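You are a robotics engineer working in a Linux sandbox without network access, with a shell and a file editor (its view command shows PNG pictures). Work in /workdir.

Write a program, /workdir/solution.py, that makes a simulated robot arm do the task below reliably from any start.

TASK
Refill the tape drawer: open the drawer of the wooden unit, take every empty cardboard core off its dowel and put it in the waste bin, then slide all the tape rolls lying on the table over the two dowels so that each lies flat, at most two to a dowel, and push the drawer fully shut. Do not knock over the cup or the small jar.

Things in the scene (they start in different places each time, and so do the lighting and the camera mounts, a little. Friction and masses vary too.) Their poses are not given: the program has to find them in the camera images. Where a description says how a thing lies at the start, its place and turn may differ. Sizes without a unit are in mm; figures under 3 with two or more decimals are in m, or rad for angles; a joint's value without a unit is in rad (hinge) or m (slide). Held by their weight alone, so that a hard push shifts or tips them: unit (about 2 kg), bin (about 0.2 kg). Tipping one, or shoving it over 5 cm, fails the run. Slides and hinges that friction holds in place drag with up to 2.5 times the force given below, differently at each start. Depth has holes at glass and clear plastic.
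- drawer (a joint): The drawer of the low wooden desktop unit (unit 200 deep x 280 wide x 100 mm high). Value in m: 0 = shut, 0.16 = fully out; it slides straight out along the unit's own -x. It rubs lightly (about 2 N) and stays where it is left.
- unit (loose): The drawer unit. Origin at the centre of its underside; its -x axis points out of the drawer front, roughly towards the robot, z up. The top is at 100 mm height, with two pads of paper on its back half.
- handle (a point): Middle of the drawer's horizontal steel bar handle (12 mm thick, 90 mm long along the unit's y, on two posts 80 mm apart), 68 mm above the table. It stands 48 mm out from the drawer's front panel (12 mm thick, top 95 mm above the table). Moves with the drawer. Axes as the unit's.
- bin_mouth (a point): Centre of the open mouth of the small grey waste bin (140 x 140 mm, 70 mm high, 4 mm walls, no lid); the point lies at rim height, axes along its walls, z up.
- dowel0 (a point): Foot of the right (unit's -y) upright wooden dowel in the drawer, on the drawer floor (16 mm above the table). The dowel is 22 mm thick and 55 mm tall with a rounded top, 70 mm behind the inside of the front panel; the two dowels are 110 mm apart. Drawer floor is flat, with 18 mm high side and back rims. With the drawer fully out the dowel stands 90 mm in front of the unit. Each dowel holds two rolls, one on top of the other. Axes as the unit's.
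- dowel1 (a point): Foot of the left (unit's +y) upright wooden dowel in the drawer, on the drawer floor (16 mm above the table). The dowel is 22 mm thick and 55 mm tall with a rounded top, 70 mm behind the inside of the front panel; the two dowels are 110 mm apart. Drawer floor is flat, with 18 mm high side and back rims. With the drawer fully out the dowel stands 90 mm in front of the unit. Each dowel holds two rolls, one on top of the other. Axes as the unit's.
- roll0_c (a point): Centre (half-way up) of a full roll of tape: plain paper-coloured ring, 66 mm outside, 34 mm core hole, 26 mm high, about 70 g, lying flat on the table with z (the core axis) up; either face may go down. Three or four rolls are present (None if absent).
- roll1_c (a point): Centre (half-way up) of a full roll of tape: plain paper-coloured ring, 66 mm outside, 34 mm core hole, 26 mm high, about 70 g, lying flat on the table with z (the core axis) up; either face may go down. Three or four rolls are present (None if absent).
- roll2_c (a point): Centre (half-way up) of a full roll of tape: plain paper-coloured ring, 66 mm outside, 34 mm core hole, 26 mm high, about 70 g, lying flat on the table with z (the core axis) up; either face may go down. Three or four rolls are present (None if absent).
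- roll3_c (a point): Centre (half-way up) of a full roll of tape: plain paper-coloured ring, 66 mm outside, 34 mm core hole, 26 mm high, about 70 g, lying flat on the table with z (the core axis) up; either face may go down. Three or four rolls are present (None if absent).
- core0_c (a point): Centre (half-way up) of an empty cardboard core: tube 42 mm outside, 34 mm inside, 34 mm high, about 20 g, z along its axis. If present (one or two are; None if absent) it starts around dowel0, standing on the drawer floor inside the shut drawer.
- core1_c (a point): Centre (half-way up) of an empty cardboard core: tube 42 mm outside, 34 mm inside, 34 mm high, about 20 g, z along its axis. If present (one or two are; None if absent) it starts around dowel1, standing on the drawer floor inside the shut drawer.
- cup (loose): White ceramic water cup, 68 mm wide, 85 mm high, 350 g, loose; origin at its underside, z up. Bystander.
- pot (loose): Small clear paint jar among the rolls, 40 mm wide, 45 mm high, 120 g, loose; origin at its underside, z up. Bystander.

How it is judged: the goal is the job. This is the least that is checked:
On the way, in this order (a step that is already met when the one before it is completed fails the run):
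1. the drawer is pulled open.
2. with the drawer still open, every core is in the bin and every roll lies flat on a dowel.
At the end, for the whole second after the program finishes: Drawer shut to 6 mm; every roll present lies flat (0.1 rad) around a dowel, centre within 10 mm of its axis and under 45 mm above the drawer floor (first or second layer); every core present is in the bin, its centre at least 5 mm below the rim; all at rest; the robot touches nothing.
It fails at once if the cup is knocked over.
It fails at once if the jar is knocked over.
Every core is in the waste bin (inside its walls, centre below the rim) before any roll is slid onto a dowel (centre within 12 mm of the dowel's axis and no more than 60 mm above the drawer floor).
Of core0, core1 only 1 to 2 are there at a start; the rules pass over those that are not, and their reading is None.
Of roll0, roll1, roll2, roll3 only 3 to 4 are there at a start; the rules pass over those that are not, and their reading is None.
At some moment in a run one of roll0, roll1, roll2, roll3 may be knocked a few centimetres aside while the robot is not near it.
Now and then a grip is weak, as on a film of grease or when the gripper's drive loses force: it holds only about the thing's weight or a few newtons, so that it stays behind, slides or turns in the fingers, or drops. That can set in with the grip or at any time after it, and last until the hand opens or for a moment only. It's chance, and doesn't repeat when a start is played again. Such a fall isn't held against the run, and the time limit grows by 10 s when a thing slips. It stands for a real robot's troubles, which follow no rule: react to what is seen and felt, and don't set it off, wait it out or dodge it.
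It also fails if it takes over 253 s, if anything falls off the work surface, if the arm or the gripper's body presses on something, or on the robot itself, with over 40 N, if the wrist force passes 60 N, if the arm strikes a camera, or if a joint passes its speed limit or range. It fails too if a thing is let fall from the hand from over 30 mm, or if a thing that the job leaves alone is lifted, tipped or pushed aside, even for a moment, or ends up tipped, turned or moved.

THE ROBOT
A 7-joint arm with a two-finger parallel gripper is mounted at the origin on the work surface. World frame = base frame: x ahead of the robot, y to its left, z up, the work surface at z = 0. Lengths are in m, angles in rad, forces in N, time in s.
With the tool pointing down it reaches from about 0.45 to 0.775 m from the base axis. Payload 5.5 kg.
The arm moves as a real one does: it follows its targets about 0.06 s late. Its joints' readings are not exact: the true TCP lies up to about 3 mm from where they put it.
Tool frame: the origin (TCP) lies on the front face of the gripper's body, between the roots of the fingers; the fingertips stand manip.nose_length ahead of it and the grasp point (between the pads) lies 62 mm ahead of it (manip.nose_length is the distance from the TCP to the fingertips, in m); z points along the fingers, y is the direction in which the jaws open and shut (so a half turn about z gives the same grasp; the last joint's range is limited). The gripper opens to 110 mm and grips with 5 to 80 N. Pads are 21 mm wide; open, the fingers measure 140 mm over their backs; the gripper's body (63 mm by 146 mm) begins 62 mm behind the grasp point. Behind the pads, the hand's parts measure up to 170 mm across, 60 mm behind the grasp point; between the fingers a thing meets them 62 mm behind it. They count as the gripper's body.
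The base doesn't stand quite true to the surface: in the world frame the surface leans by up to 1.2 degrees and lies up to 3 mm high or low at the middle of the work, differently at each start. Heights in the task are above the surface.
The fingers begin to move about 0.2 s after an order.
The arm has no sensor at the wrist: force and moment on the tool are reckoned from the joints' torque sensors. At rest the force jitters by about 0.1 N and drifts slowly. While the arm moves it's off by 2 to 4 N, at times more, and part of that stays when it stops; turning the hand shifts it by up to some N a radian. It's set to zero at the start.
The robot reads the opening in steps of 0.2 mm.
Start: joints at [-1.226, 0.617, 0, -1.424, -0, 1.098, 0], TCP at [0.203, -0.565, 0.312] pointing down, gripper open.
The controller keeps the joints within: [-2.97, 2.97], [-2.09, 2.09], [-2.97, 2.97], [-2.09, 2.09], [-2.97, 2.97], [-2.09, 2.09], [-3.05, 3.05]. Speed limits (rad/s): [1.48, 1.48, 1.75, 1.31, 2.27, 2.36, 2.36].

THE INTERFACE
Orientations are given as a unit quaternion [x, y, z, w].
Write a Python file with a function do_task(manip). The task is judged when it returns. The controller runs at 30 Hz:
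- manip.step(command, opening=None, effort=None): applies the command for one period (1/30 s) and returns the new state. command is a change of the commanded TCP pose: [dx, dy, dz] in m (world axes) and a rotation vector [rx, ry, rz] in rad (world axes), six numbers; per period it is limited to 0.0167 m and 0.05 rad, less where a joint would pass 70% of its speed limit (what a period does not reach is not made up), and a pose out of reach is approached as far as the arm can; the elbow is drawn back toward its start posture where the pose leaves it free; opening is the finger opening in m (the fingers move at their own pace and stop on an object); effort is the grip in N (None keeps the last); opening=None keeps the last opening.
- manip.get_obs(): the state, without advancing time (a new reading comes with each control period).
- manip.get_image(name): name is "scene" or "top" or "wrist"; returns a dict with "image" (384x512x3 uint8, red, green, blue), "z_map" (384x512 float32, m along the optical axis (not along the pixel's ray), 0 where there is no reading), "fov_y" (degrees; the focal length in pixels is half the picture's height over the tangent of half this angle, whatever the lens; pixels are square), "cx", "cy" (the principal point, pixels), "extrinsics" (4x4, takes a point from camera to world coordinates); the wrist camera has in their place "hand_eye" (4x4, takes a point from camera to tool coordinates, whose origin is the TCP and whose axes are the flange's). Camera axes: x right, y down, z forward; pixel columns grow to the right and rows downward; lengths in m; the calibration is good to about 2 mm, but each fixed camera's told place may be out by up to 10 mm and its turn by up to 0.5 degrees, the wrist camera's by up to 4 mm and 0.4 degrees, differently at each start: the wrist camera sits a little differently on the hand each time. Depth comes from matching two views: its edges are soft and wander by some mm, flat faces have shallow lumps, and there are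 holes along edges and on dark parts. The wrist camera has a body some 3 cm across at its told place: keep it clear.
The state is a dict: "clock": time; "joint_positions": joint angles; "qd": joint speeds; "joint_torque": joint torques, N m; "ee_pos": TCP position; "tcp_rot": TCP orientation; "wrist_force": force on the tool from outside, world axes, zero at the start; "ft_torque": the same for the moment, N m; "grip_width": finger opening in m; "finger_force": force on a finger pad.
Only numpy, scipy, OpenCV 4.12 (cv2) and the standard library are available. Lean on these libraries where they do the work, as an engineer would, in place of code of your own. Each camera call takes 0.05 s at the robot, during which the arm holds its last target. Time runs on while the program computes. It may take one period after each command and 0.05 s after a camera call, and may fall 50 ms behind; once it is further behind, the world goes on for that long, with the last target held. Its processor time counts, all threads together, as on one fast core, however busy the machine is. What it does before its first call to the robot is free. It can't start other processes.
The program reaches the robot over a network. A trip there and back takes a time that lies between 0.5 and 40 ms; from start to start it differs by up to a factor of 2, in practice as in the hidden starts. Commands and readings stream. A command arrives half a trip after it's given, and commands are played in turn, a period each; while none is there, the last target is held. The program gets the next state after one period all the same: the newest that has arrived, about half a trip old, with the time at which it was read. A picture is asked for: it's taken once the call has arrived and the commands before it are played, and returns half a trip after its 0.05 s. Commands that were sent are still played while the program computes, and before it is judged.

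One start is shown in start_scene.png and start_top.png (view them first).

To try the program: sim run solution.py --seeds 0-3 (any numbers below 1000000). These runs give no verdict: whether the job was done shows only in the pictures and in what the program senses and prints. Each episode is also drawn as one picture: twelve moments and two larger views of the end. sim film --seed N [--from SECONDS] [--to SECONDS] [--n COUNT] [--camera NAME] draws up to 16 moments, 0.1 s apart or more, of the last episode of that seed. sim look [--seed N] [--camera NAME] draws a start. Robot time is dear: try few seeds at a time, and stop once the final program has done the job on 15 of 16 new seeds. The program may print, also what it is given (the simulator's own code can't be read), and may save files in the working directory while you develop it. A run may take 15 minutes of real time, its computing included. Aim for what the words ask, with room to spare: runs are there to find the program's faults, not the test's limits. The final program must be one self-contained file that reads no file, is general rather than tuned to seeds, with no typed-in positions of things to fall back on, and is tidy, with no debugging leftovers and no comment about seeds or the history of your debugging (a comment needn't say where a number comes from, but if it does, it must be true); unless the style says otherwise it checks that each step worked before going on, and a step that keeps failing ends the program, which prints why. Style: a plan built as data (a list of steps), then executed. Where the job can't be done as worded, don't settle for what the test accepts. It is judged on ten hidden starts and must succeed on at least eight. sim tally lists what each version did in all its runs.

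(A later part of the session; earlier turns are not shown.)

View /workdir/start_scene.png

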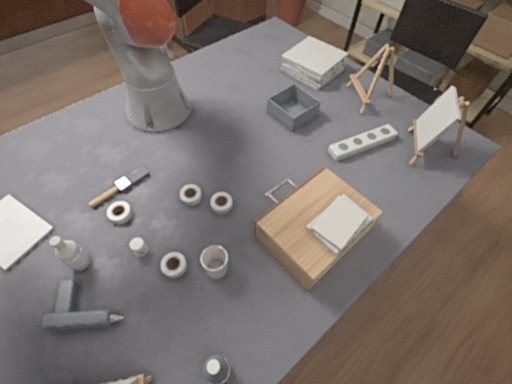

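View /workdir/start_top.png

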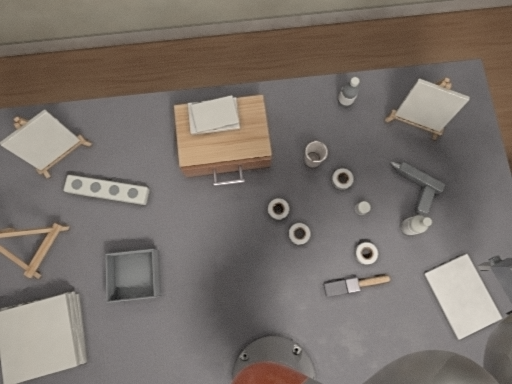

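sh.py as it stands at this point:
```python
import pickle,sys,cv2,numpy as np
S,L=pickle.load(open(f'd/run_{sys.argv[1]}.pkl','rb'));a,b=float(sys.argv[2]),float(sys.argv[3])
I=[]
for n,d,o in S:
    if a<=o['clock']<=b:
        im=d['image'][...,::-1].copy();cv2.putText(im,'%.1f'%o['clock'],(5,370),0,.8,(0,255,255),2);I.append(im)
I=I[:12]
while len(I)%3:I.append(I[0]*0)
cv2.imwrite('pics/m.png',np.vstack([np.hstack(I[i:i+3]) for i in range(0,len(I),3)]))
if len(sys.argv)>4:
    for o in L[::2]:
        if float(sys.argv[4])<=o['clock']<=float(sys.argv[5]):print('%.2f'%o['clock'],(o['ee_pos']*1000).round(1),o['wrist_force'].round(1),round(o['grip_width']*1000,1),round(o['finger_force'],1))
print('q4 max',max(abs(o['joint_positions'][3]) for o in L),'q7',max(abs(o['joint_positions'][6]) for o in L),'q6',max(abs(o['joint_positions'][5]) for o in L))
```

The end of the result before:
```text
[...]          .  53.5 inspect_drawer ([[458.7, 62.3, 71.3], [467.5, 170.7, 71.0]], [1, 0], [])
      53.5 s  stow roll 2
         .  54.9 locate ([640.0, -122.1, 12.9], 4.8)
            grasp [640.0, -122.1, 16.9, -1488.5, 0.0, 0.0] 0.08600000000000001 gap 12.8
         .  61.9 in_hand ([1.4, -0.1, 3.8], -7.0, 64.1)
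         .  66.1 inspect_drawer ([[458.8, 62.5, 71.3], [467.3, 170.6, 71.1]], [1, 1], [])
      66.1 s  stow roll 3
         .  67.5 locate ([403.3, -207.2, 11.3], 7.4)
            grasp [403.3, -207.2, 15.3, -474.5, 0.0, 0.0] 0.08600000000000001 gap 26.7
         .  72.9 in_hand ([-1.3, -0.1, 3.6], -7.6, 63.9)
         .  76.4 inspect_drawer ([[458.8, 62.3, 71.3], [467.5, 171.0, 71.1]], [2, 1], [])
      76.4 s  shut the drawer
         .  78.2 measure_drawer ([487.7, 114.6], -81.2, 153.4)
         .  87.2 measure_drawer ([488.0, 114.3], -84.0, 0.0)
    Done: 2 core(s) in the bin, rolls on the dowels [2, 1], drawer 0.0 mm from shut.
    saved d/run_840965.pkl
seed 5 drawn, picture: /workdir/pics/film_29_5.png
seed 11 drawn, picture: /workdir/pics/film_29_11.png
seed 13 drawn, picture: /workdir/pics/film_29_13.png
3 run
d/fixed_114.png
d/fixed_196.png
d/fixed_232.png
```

```bash
cd /workdir; python3 sh.py 370817 14 25; python3 -c "
import cv2,numpy as np
a=cv2.imread('pics/m.png');b=np.hstack([cv2.imread('d/fixed_%d.png'%i) for i in(114,232)])[:,32:1568];cv2.imwrite('pics/m.png',np.vstack([a,b]))"
```

View /workdir/pics/m.png

```text
q4 max 1.900130460714558 q7 1.4126575825158154 q6 1.3143132690041073
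```

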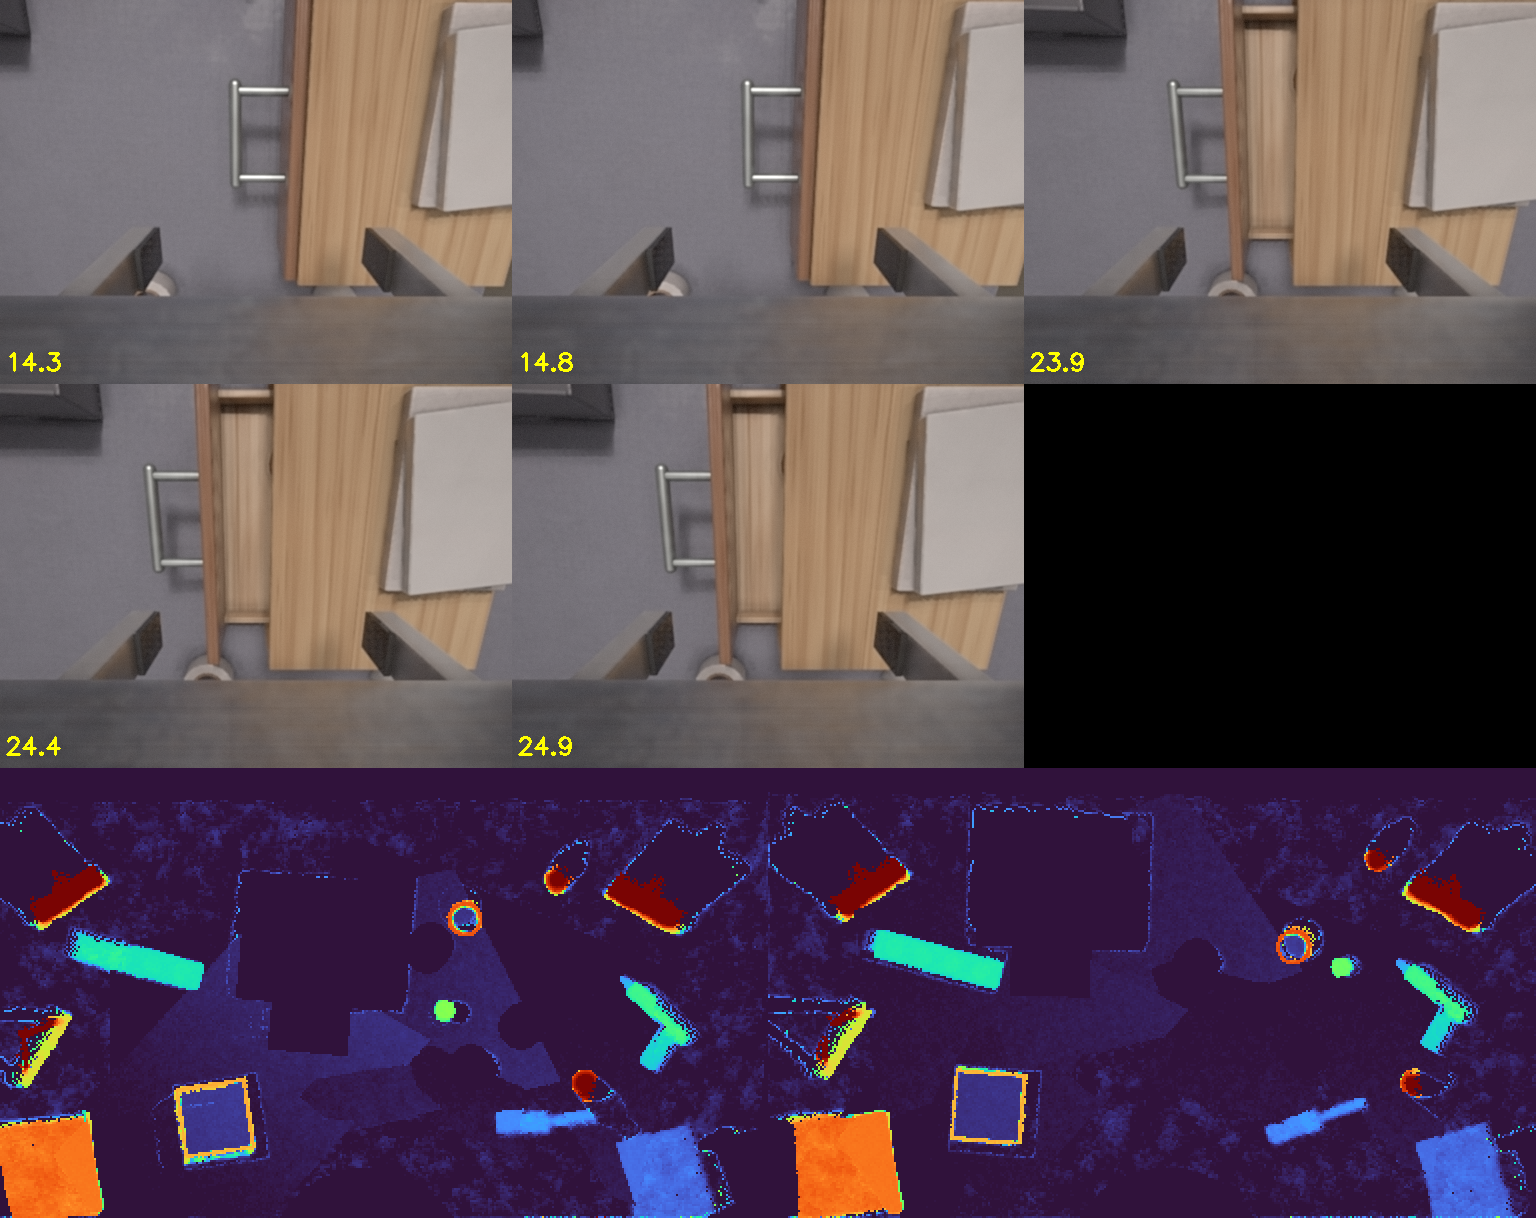

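```bash
cd /workdir; python3 sh.py 370817 14 25 17.4 21.6; python3 sh.py 840965 14 25 10 14|awk 'NR%3==0'; sim film --seed 13 --from 17.6 --to 21.2 --n 12 --camera scene
```

```text
17.41 [598.8 177.4 130.2] [ 6.  -0.8  1.2] 24.9 0.0
17.48 [598.8 177.4 130.3] [ 4.  -1.2  1. ] 11.6 15.0
17.54 [598.8 177.4 130.3] [ 6.6 -0.7  0.4] 11.5 15.0
17.61 [598.8 177.4 130.3] [ 6.5 -0.7  0.6] 11.5 15.0
17.68 [598.8 177.4 130.3] [ 6.4 -0.7  0.7] 11.1 40.0
17.74 [598.8 177.3 130.3] [ 6.6 -0.8  0.6] 11.1 40.0
17.81 [598.8 177.4 130.3] [ 6.2 -0.8  0.6] 11.1 40.0
17.88 [598.8 177.4 130.3] [ 5.7 -0.4  1. ] 12.8 0.0
17.94 [598.8 177.4 130.2] [ 6.  -0.5  0.8] 13.3 0.0
18.01 [598.8 177.3 130.2] [ 5.8 -0.7  1.1] 13.4 0.0
18.07 [598.7 177.3 130.2] [ 5.8 -0.4  1.2] 13.4 0.0
18.14 [598.7 177.4 130.2] [ 6.3 -0.7  1. ] 13.4 0.0
18.21 [598.  177.3 130.2] [ 6.4 -0.8  0.7] 13.4 0.8
18.27 [596.2 177.2 130.3] [11.1  0.2 -3.3] 13.6 2.1
18.34 [592.7 177.1 130.3] [10.8  1.1 -3. ] 13.6 2.1
18.41 [588.2 176.9 130.4] [ 9.5  0.9 -3.1] 13.6 2.0
18.48 [583.6 176.6 130.4] [ 9.6 -0.9 -3.5] 13.6 2.0
18.54 [578.9 176.4 130.5] [ 9.6 -0.8 -4.1] 13.6 1.9
18.61 [574.3 176.2 130.6] [10.  -0.1 -3.3] 13.6 1.9
18.68 [569.6 175.9 130.6] [ 9.9 -0.5 -3.6] 13.6 1.9
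18.74 [564.9 175.7 130.6] [10.2 -1.3 -3.7] 13.6 1.9
18.81 [560.3 175.5 130.7] [ 9.6 -0.7 -3.4] 13.6 1.9
18.88 [555.6 175.3 130.8] [ 9.9 -0.2 -3. ] 13.6 1.9
18.94 [551.  175.1 130.8] [10.1 -0.5 -3.3] 13.6 1.9
19.01 [546.3 174.8 130.9] [ 9.7 -1.  -3.5] 13.6 1.8
19.07 [541.6 174.6 130.9] [ 9.9 -1.  -3.4] 13.6 1.9
19.14 [537.  174.4 131. ] [ 9.8 -1.  -4. ] 13.6 1.9
19.21 [532.3 174.1 131.1] [ 9.4 -0.8 -3.5] 13.6 1.9
19.27 [527.7 173.9 131.1] [ 9.6 -0.7 -3.6] 13.6 1.9
19.34 [523.  173.7 131.2] [ 9.5  0.1 -3.9] 13.6 1.9
19.41 [518.3 173.5 131.3] [ 9.3  0.1 -3.4] 13.6 1.9
19.48 [513.7 173.3 131.3] [ 9.7  0.2 -2.8] 13.6 1.9
19.54 [509.  173.  131.3] [ 9.9  0.2 -2.6] 13.6 1.9
19.61 [504.4 172.8 131.4] [ 9.5  0.2 -3.1] 13.6 1.9
19.68 [499.7 172.6 131.5] [ 9.8  0.6 -3.9] 13.6 1.9
19.74 [495.1 172.4 131.5] [ 9.4 -0.  -3.2] 13.6 1.9
19.81 [490.4 172.2 131.6] [ 9.6 -0.9 -2.9] 13.6 1.9
19.88 [485.7 171.9 131.6] [ 9.2 -0.9 -2.7] 13.6 1.8
19.94 [481.1 171.7 131.7] [ 9.6 -0.6 -2.6] 13.6 1.9
20.01 [476.4 171.5 131.8] [ 9.8 -0.4 -3.4] 13.6 1.9
20.07 [471.7 171.3 131.8] [ 9.7  0.1 -3.8] 13.6 1.9
20.14 [467.1 171.  131.9] [10.  -1.1 -2.6] 13.6 1.9
20.21 [462.4 170.8 131.9] [ 9.4 -1.4 -3.2] 13.6 1.8
20.27 [457.8 170.6 132. ] [ 9.2 -0.4 -3.4] 13.6 1.8
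20.34 [453.8 170.4 132. ] [ 9.4 -0.2 -2.4] 13.6 1.6
20.41 [451.1 170.3 132.1] [ 9.2 -0.2 -2.3] 13.6 1.6
20.48 [449.9 170.2 132.1] [ 9.6 -0.3 -2.4] 13.6 1.7
20.54 [449.6 170.2 132.1] [10.2 -0.4 -2.1] 13.6 1.8
20.61 [449.6 170.2 132.1] [10.3 -0.5 -2.3] 13.6 1.8
20.68 [449.6 170.2 132.1] [10.2 -0.7 -2.2] 13.6 1.8
20.74 [449.6 170.2 132.1] [10.7 -0.7 -2.3] 13.6 1.9
20.81 [449.4 170.2 132.1] [10.9 -0.7 -2.6] 13.6 1.9
20.88 [448.8 170.2 132.1] [10.5 -0.4 -2.5] 13.6 1.9
20.94 [447.8 170.1 132.1] [10.7 -0.5 -2.3] 13.6 1.9
21.01 [446.6 170.1 132.1] [10.1 -0.8 -3.5] 13.6 1.9
21.07 [445.3 170.  132.1] [ 9.7 -0.5 -3.2] 13.6 1.8
21.14 [444.4 170.  132.2] [ 9.7 -0.3 -2.7] 13.6 1.8
21.21 [443.8 170.  132.2] [ 9.5 -0.1 -2.5] 13.6 1.8
21.27 [443.6 170.  132.2] [ 9.4 -0.1 -2.6] 13.6 1.8
21.34 [443.6 170.  132.2] [ 9.7 -0.  -2.3] 13.6 1.8
21.41 [443.6 169.9 132.2] [ 9.5  0.  -2.4] 13.6 1.8
21.48 [443.6 169.9 132.2] [ 9.3 -0.  -2.3] 13.6 1.8
21.54 [443.6 169.9 132.2] [ 9.6 -0.2 -2.5] 13.6 1.8
q4 max 1.900130460714558 q7 1.4126575825158154 q6 1.3143132690041073
10.18 [487.2 114.9 125.3] [0.6 3.  1.5] 11.6 15.0
10.38 [487.2 114.9 125.3] [0.7 2.9 1.6] 11.1 40.0
10.58 [487.2 114.9 125.4] [0.7 3.2 1.7] 13.4 0.0
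10.78 [486.9 115.  125.4] [1.4 2.7 1.4] 13.4 0.0
10.98 [479.  115.6 125.3] [ 5.   2.  -1.8] 13.6 1.3
11.18 [465.1 116.9 125.3] [ 3.9  3.  -2. ] 13.4 1.2
11.38 [451.2 118.1 125.2] [ 5.   3.6 -1.8] 13.4 1.2
11.58 [437.2 119.3 125.1] [ 4.2  3.4 -2. ] 13.4 1.2
11.78 [423.3 120.5 125.1] [ 4.4  3.8 -0.7] 13.4 1.2
11.98 [410.2 121.6 125. ] [5.  3.3 1.9] 13.4 1.2
12.18 [399.4 122.5 124.8] [4.1 2.4 2.5] 13.4 1.2
12.38 [388.5 123.4 124.5] [5.2 2.  2.3] 13.4 1.1
12.58 [377.6 124.3 124. ] [5.7 2.1 0.9] 13.4 1.1
12.78 [366.8 125.2 123.3] [5.4 2.3 1.7] 13.4 1.0
12.98 [357.1 126.  122.5] [ 4.5  3.1 -0.1] 13.4 0.9
13.18 [354.7 126.2 122.3] [5.2 4.3 1. ] 13.4 0.9
13.38 [354.7 126.2 122.3] [5.3 3.6 0.7] 13.4 1.0
13.58 [352.9 126.4 122.2] [4.6 3.  0.9] 13.4 0.9
13.78 [350.5 126.6 121.9] [ 4.6  2.8 -0.1] 13.4 0.9
13.98 [350.2 126.6 121.9] [ 4.5  2.3 -0.1] 13.4 0.9
picture: /workdir/pics/part_0_13.png
```

View /workdir/pics/part_0_13.png

```bash
cd /workdir; python3 sh.py 370817 14 25 10.6 13|awk 'NR%2==0'; echo; python3 sh.py 991302 14 25 10.6 14|awk 'NR%3==0'; echo;  python3 sh.py 991302 14 25 18.5 22|awk 'NR%4==0'; echo; python3 sh.py 991302 14 25 77 82|awk 'NR%3==0'
```

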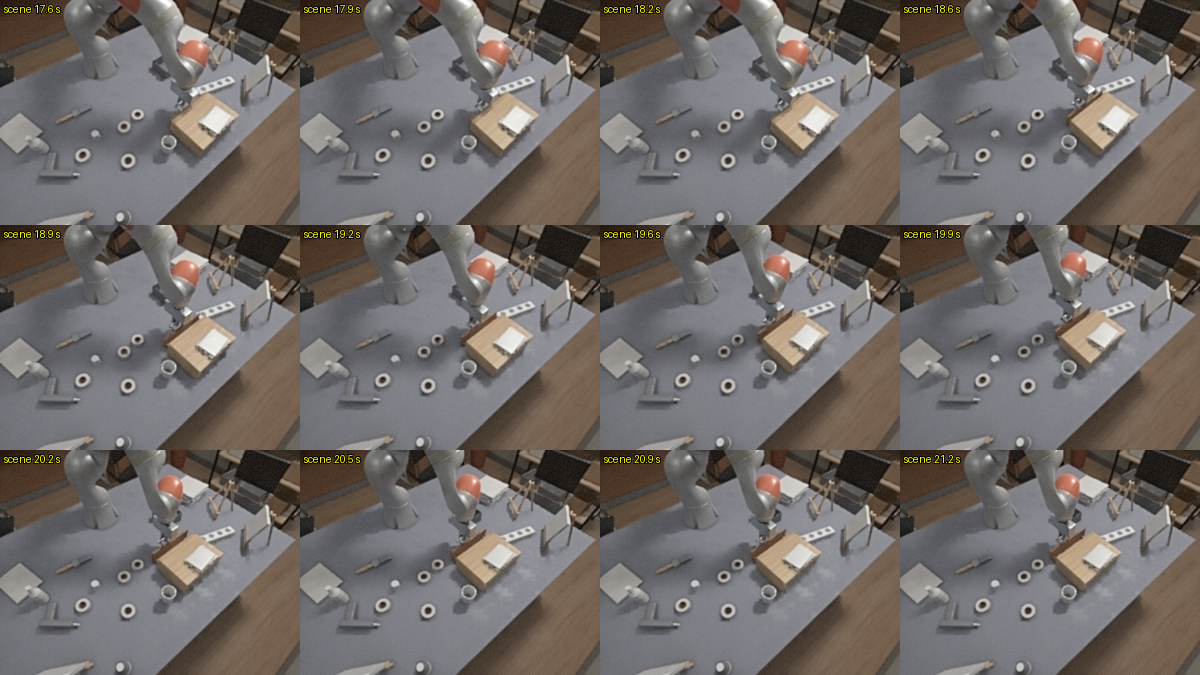

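```text
10.69 [599.3 196.  130.3] [ 4.8 -0.3  0.7] 28.1 0.0
10.82 [599.3 196.  130.3] [ 5.5 -0.2  0.5] 11.3 30.0
10.96 [599.3 196.1 130.3] [ 5.5 -0.1  0.2] 11.3 30.0
11.09 [599.3 195.8 130.3] [ 5.3  2.2 -0.5] 11.3 30.0
11.22 [599.2 193.6 130.3] [4.7 2.5 0.2] 11.3 30.0
11.36 [599.1 189.6 130.3] [ 4.5  2.  -0.7] 11.3 30.0
11.49 [599.1 185.6 130.2] [ 3.8  2.1 -0.3] 11.3 30.0
11.62 [599.2 181.6 130.2] [ 4.4  1.9 -1. ] 11.3 30.0
11.76 [599.3 178.3 130.2] [ 4.4  1.  -1.4] 11.3 30.0
11.89 [599.4 177.3 130.2] [ 5.   0.8 -1.3] 11.3 30.0
12.03 [599.4 177.3 130.2] [ 4.8  1.  -0.9] 11.3 30.0
12.16 [599.4 177.3 130.2] [ 4.8  0.8 -1.1] 11.3 30.0
12.29 [599.4 177.2 130.2] [ 5.2 -0.6 -0. ] 23.1 0.0
12.43 [599.4 177.1 130.2] [ 4.8 -0.6 -0. ] 25.9 0.0
12.56 [599.4 177.1 130.2] [ 5.  -0.6  0.1] 26.1 0.0
12.69 [599.3 177.1 131.9] [ 5.2 -1.1 -1.5] 26.1 0.0
12.82 [599.4 177.1 143.6] [ 4.5 -2.  -1.4] 26.1 0.0
12.96 [599.8 177.  163.1] [ 5.1 -0.2  0.8] 26.1 0.0

10.79 [601.5 228.8 132.7] [ 2.3 -1.  -0.4] 11.3 30.0
10.99 [601.4 224.  132.6] [ 1.5 -1.2 -0.5] 11.3 30.0
11.19 [601.4 217.9 132.5] [ 2.1 -1.8 -1.3] 11.3 30.0
11.39 [601.6 211.9 132.4] [ 1.4 -0.9 -1.5] 11.3 30.0
11.59 [602.1 206.  132.3] [ 1.5 -0.6 -1.2] 11.3 30.0
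11.79 [602.5 200.  132.2] [-0.3 -1.9 -1.1] 11.3 30.0
11.99 [603.3 194.  132.1] [ 1.1 -1.3 -0.7] 11.3 30.0
12.19 [604.1 188.1 132. ] [ 1.5 -1.3 -1.6] 11.3 30.0
12.39 [605.2 182.2 131.9] [ 0.9 -2.1 -1.6] 11.3 30.0
12.59 [606.4 176.3 131.8] [ 0.6 -2.2 -0.6] 11.3 30.0
12.79 [607.5 171.6 131.8] [ 0.3 -2.  -0.9] 11.3 30.0
12.99 [607.5 171.1 131.7] [ 0.4 -1.8 -0.9] 11.3 30.0
13.19 [607.5 171.2 131.7] [ 0.6 -1.8 -1. ] 11.3 30.0
13.39 [607.6 171.  131.8] [ 0.8 -4.4  0.6] 25.6 0.0
13.59 [607.6 171.1 131.8] [ 0.9 -4.   0.6] 26.1 0.0
13.79 [607.5 170.9 141. ] [ 2.2 -4.2 -2.7] 26.1 0.0
13.99 [607.7 170.5 169.7] [ 1.9 -4.9  1.1] 26.1 0.0

18.73 [606.6 172.  131.8] [ 2.3 -5.1  0. ] 11.1 40.0
18.99 [606.6 172.  131.8] [ 2.  -5.4 -0.1] 13.4 0.0
19.26 [605.1 171.6 131.8] [ 5.7 -3.8 -1.6] 13.4 1.3
19.52 [589.4 167.9 131.7] [ 5.5 -4.  -2.3] 13.4 1.2
19.79 [571.3 163.5 131.7] [ 5.3 -1.9 -0.9] 13.4 1.2
20.06 [553.2 159.2 131.7] [ 3.9 -1.8 -2.1] 13.4 1.2
20.32 [535.  154.8 131.7] [ 3.9 -1.9 -1.6] 13.4 1.2
20.59 [516.9 150.3 131.7] [ 5.5 -2.3 -1.3] 13.4 1.2
20.86 [498.8 146.  131.6] [ 4.2 -2.4 -1.3] 13.4 1.2
21.12 [480.6 141.5 131.6] [ 5.1 -3.2 -1.7] 13.4 1.2
21.39 [463.9 137.5 131.6] [ 4.  -2.3 -1. ] 13.4 1.0
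21.66 [461.3 136.9 131.6] [ 5.  -2.2 -0.6] 13.4 1.0
21.93 [460.1 136.6 131.6] [ 5.3 -1.7 -1. ] 13.4 1.1

77.19 [456.7 135.8 131.5] [ 4.1 -3.7  1.4] 11.6 15.0
77.39 [456.7 135.9 131.5] [ 1.2 -4.2  0.2] 11.1 40.0
77.59 [456.8 135.8 131.6] [ 1.5 -4.2  0.3] 12.8 0.0
77.79 [456.7 135.8 131.5] [ 1.6 -4.2  0.2] 13.4 0.0
77.99 [459.2 136.4 131.5] [-2.6 -4.7  1.8] 13.4 1.4
78.19 [471.5 139.4 131.5] [-0.5 -6.7  1.8] 13.4 1.2
78.39 [485.2 142.7 131.6] [-2.6 -7.4  2. ] 13.4 1.2
78.59 [498.7 146.  131.6] [-1.4 -6.8  1.8] 13.4 1.2
78.79 [512.3 149.3 131.6] [-1.1 -7.4  1. ] 13.4 1.2
78.99 [525.9 152.6 131.6] [-0.8 -7.8  1.1] 13.4 1.2
79.19 [539.5 156.  131.7] [-1.4 -7.6  1.3] 13.4 1.2
79.39 [553.2 159.3 131.7] [-1.1 -7.3  1.6] 13.4 1.2
79.59 [566.8 162.6 131.7] [-0.4 -7.7  1.4] 13.4 1.2
79.79 [580.4 166.  131.7] [-1.4 -6.5  1.6] 13.4 1.2
79.99 [593.9 169.3 131.7] [-0.5 -6.5  1.7] 13.4 1.2
80.19 [602.2 171.4 131.7] [ 0.6 -6.8  1.5] 13.4 1.0
80.39 [602.6 171.5 131.7] [ 0.1 -7.1  1.3] 13.4 1.0
80.59 [603.3 171.6 131.7] [-0.4 -7.9  0.9] 13.4 1.2
80.79 [606.7 172.5 131.7] [-0.1 -8.5  0.8] 13.4 1.1
80.99 [608.3 172.9 131.7] [-1.5 -8.9  1.5] 13.6 1.5
81.19 [608.3 172.9 131.7] [-1.2 -8.6  1.5] 13.6 1.5
81.39 [608.5 173.  131.8] [ 1.  -5.1  0.4] 21.2 0.0
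81.59 [608.5 173.1 131.8] [ 0.6 -5.4  0.5] 25.9 0.0
81.79 [608.4 173.1 132.4] [ 1.  -5.1 -0.8] 26.1 0.0
81.99 [608.4 172.8 149.8] [ 0.6 -5.3 -1.3] 26.1 0.0
```

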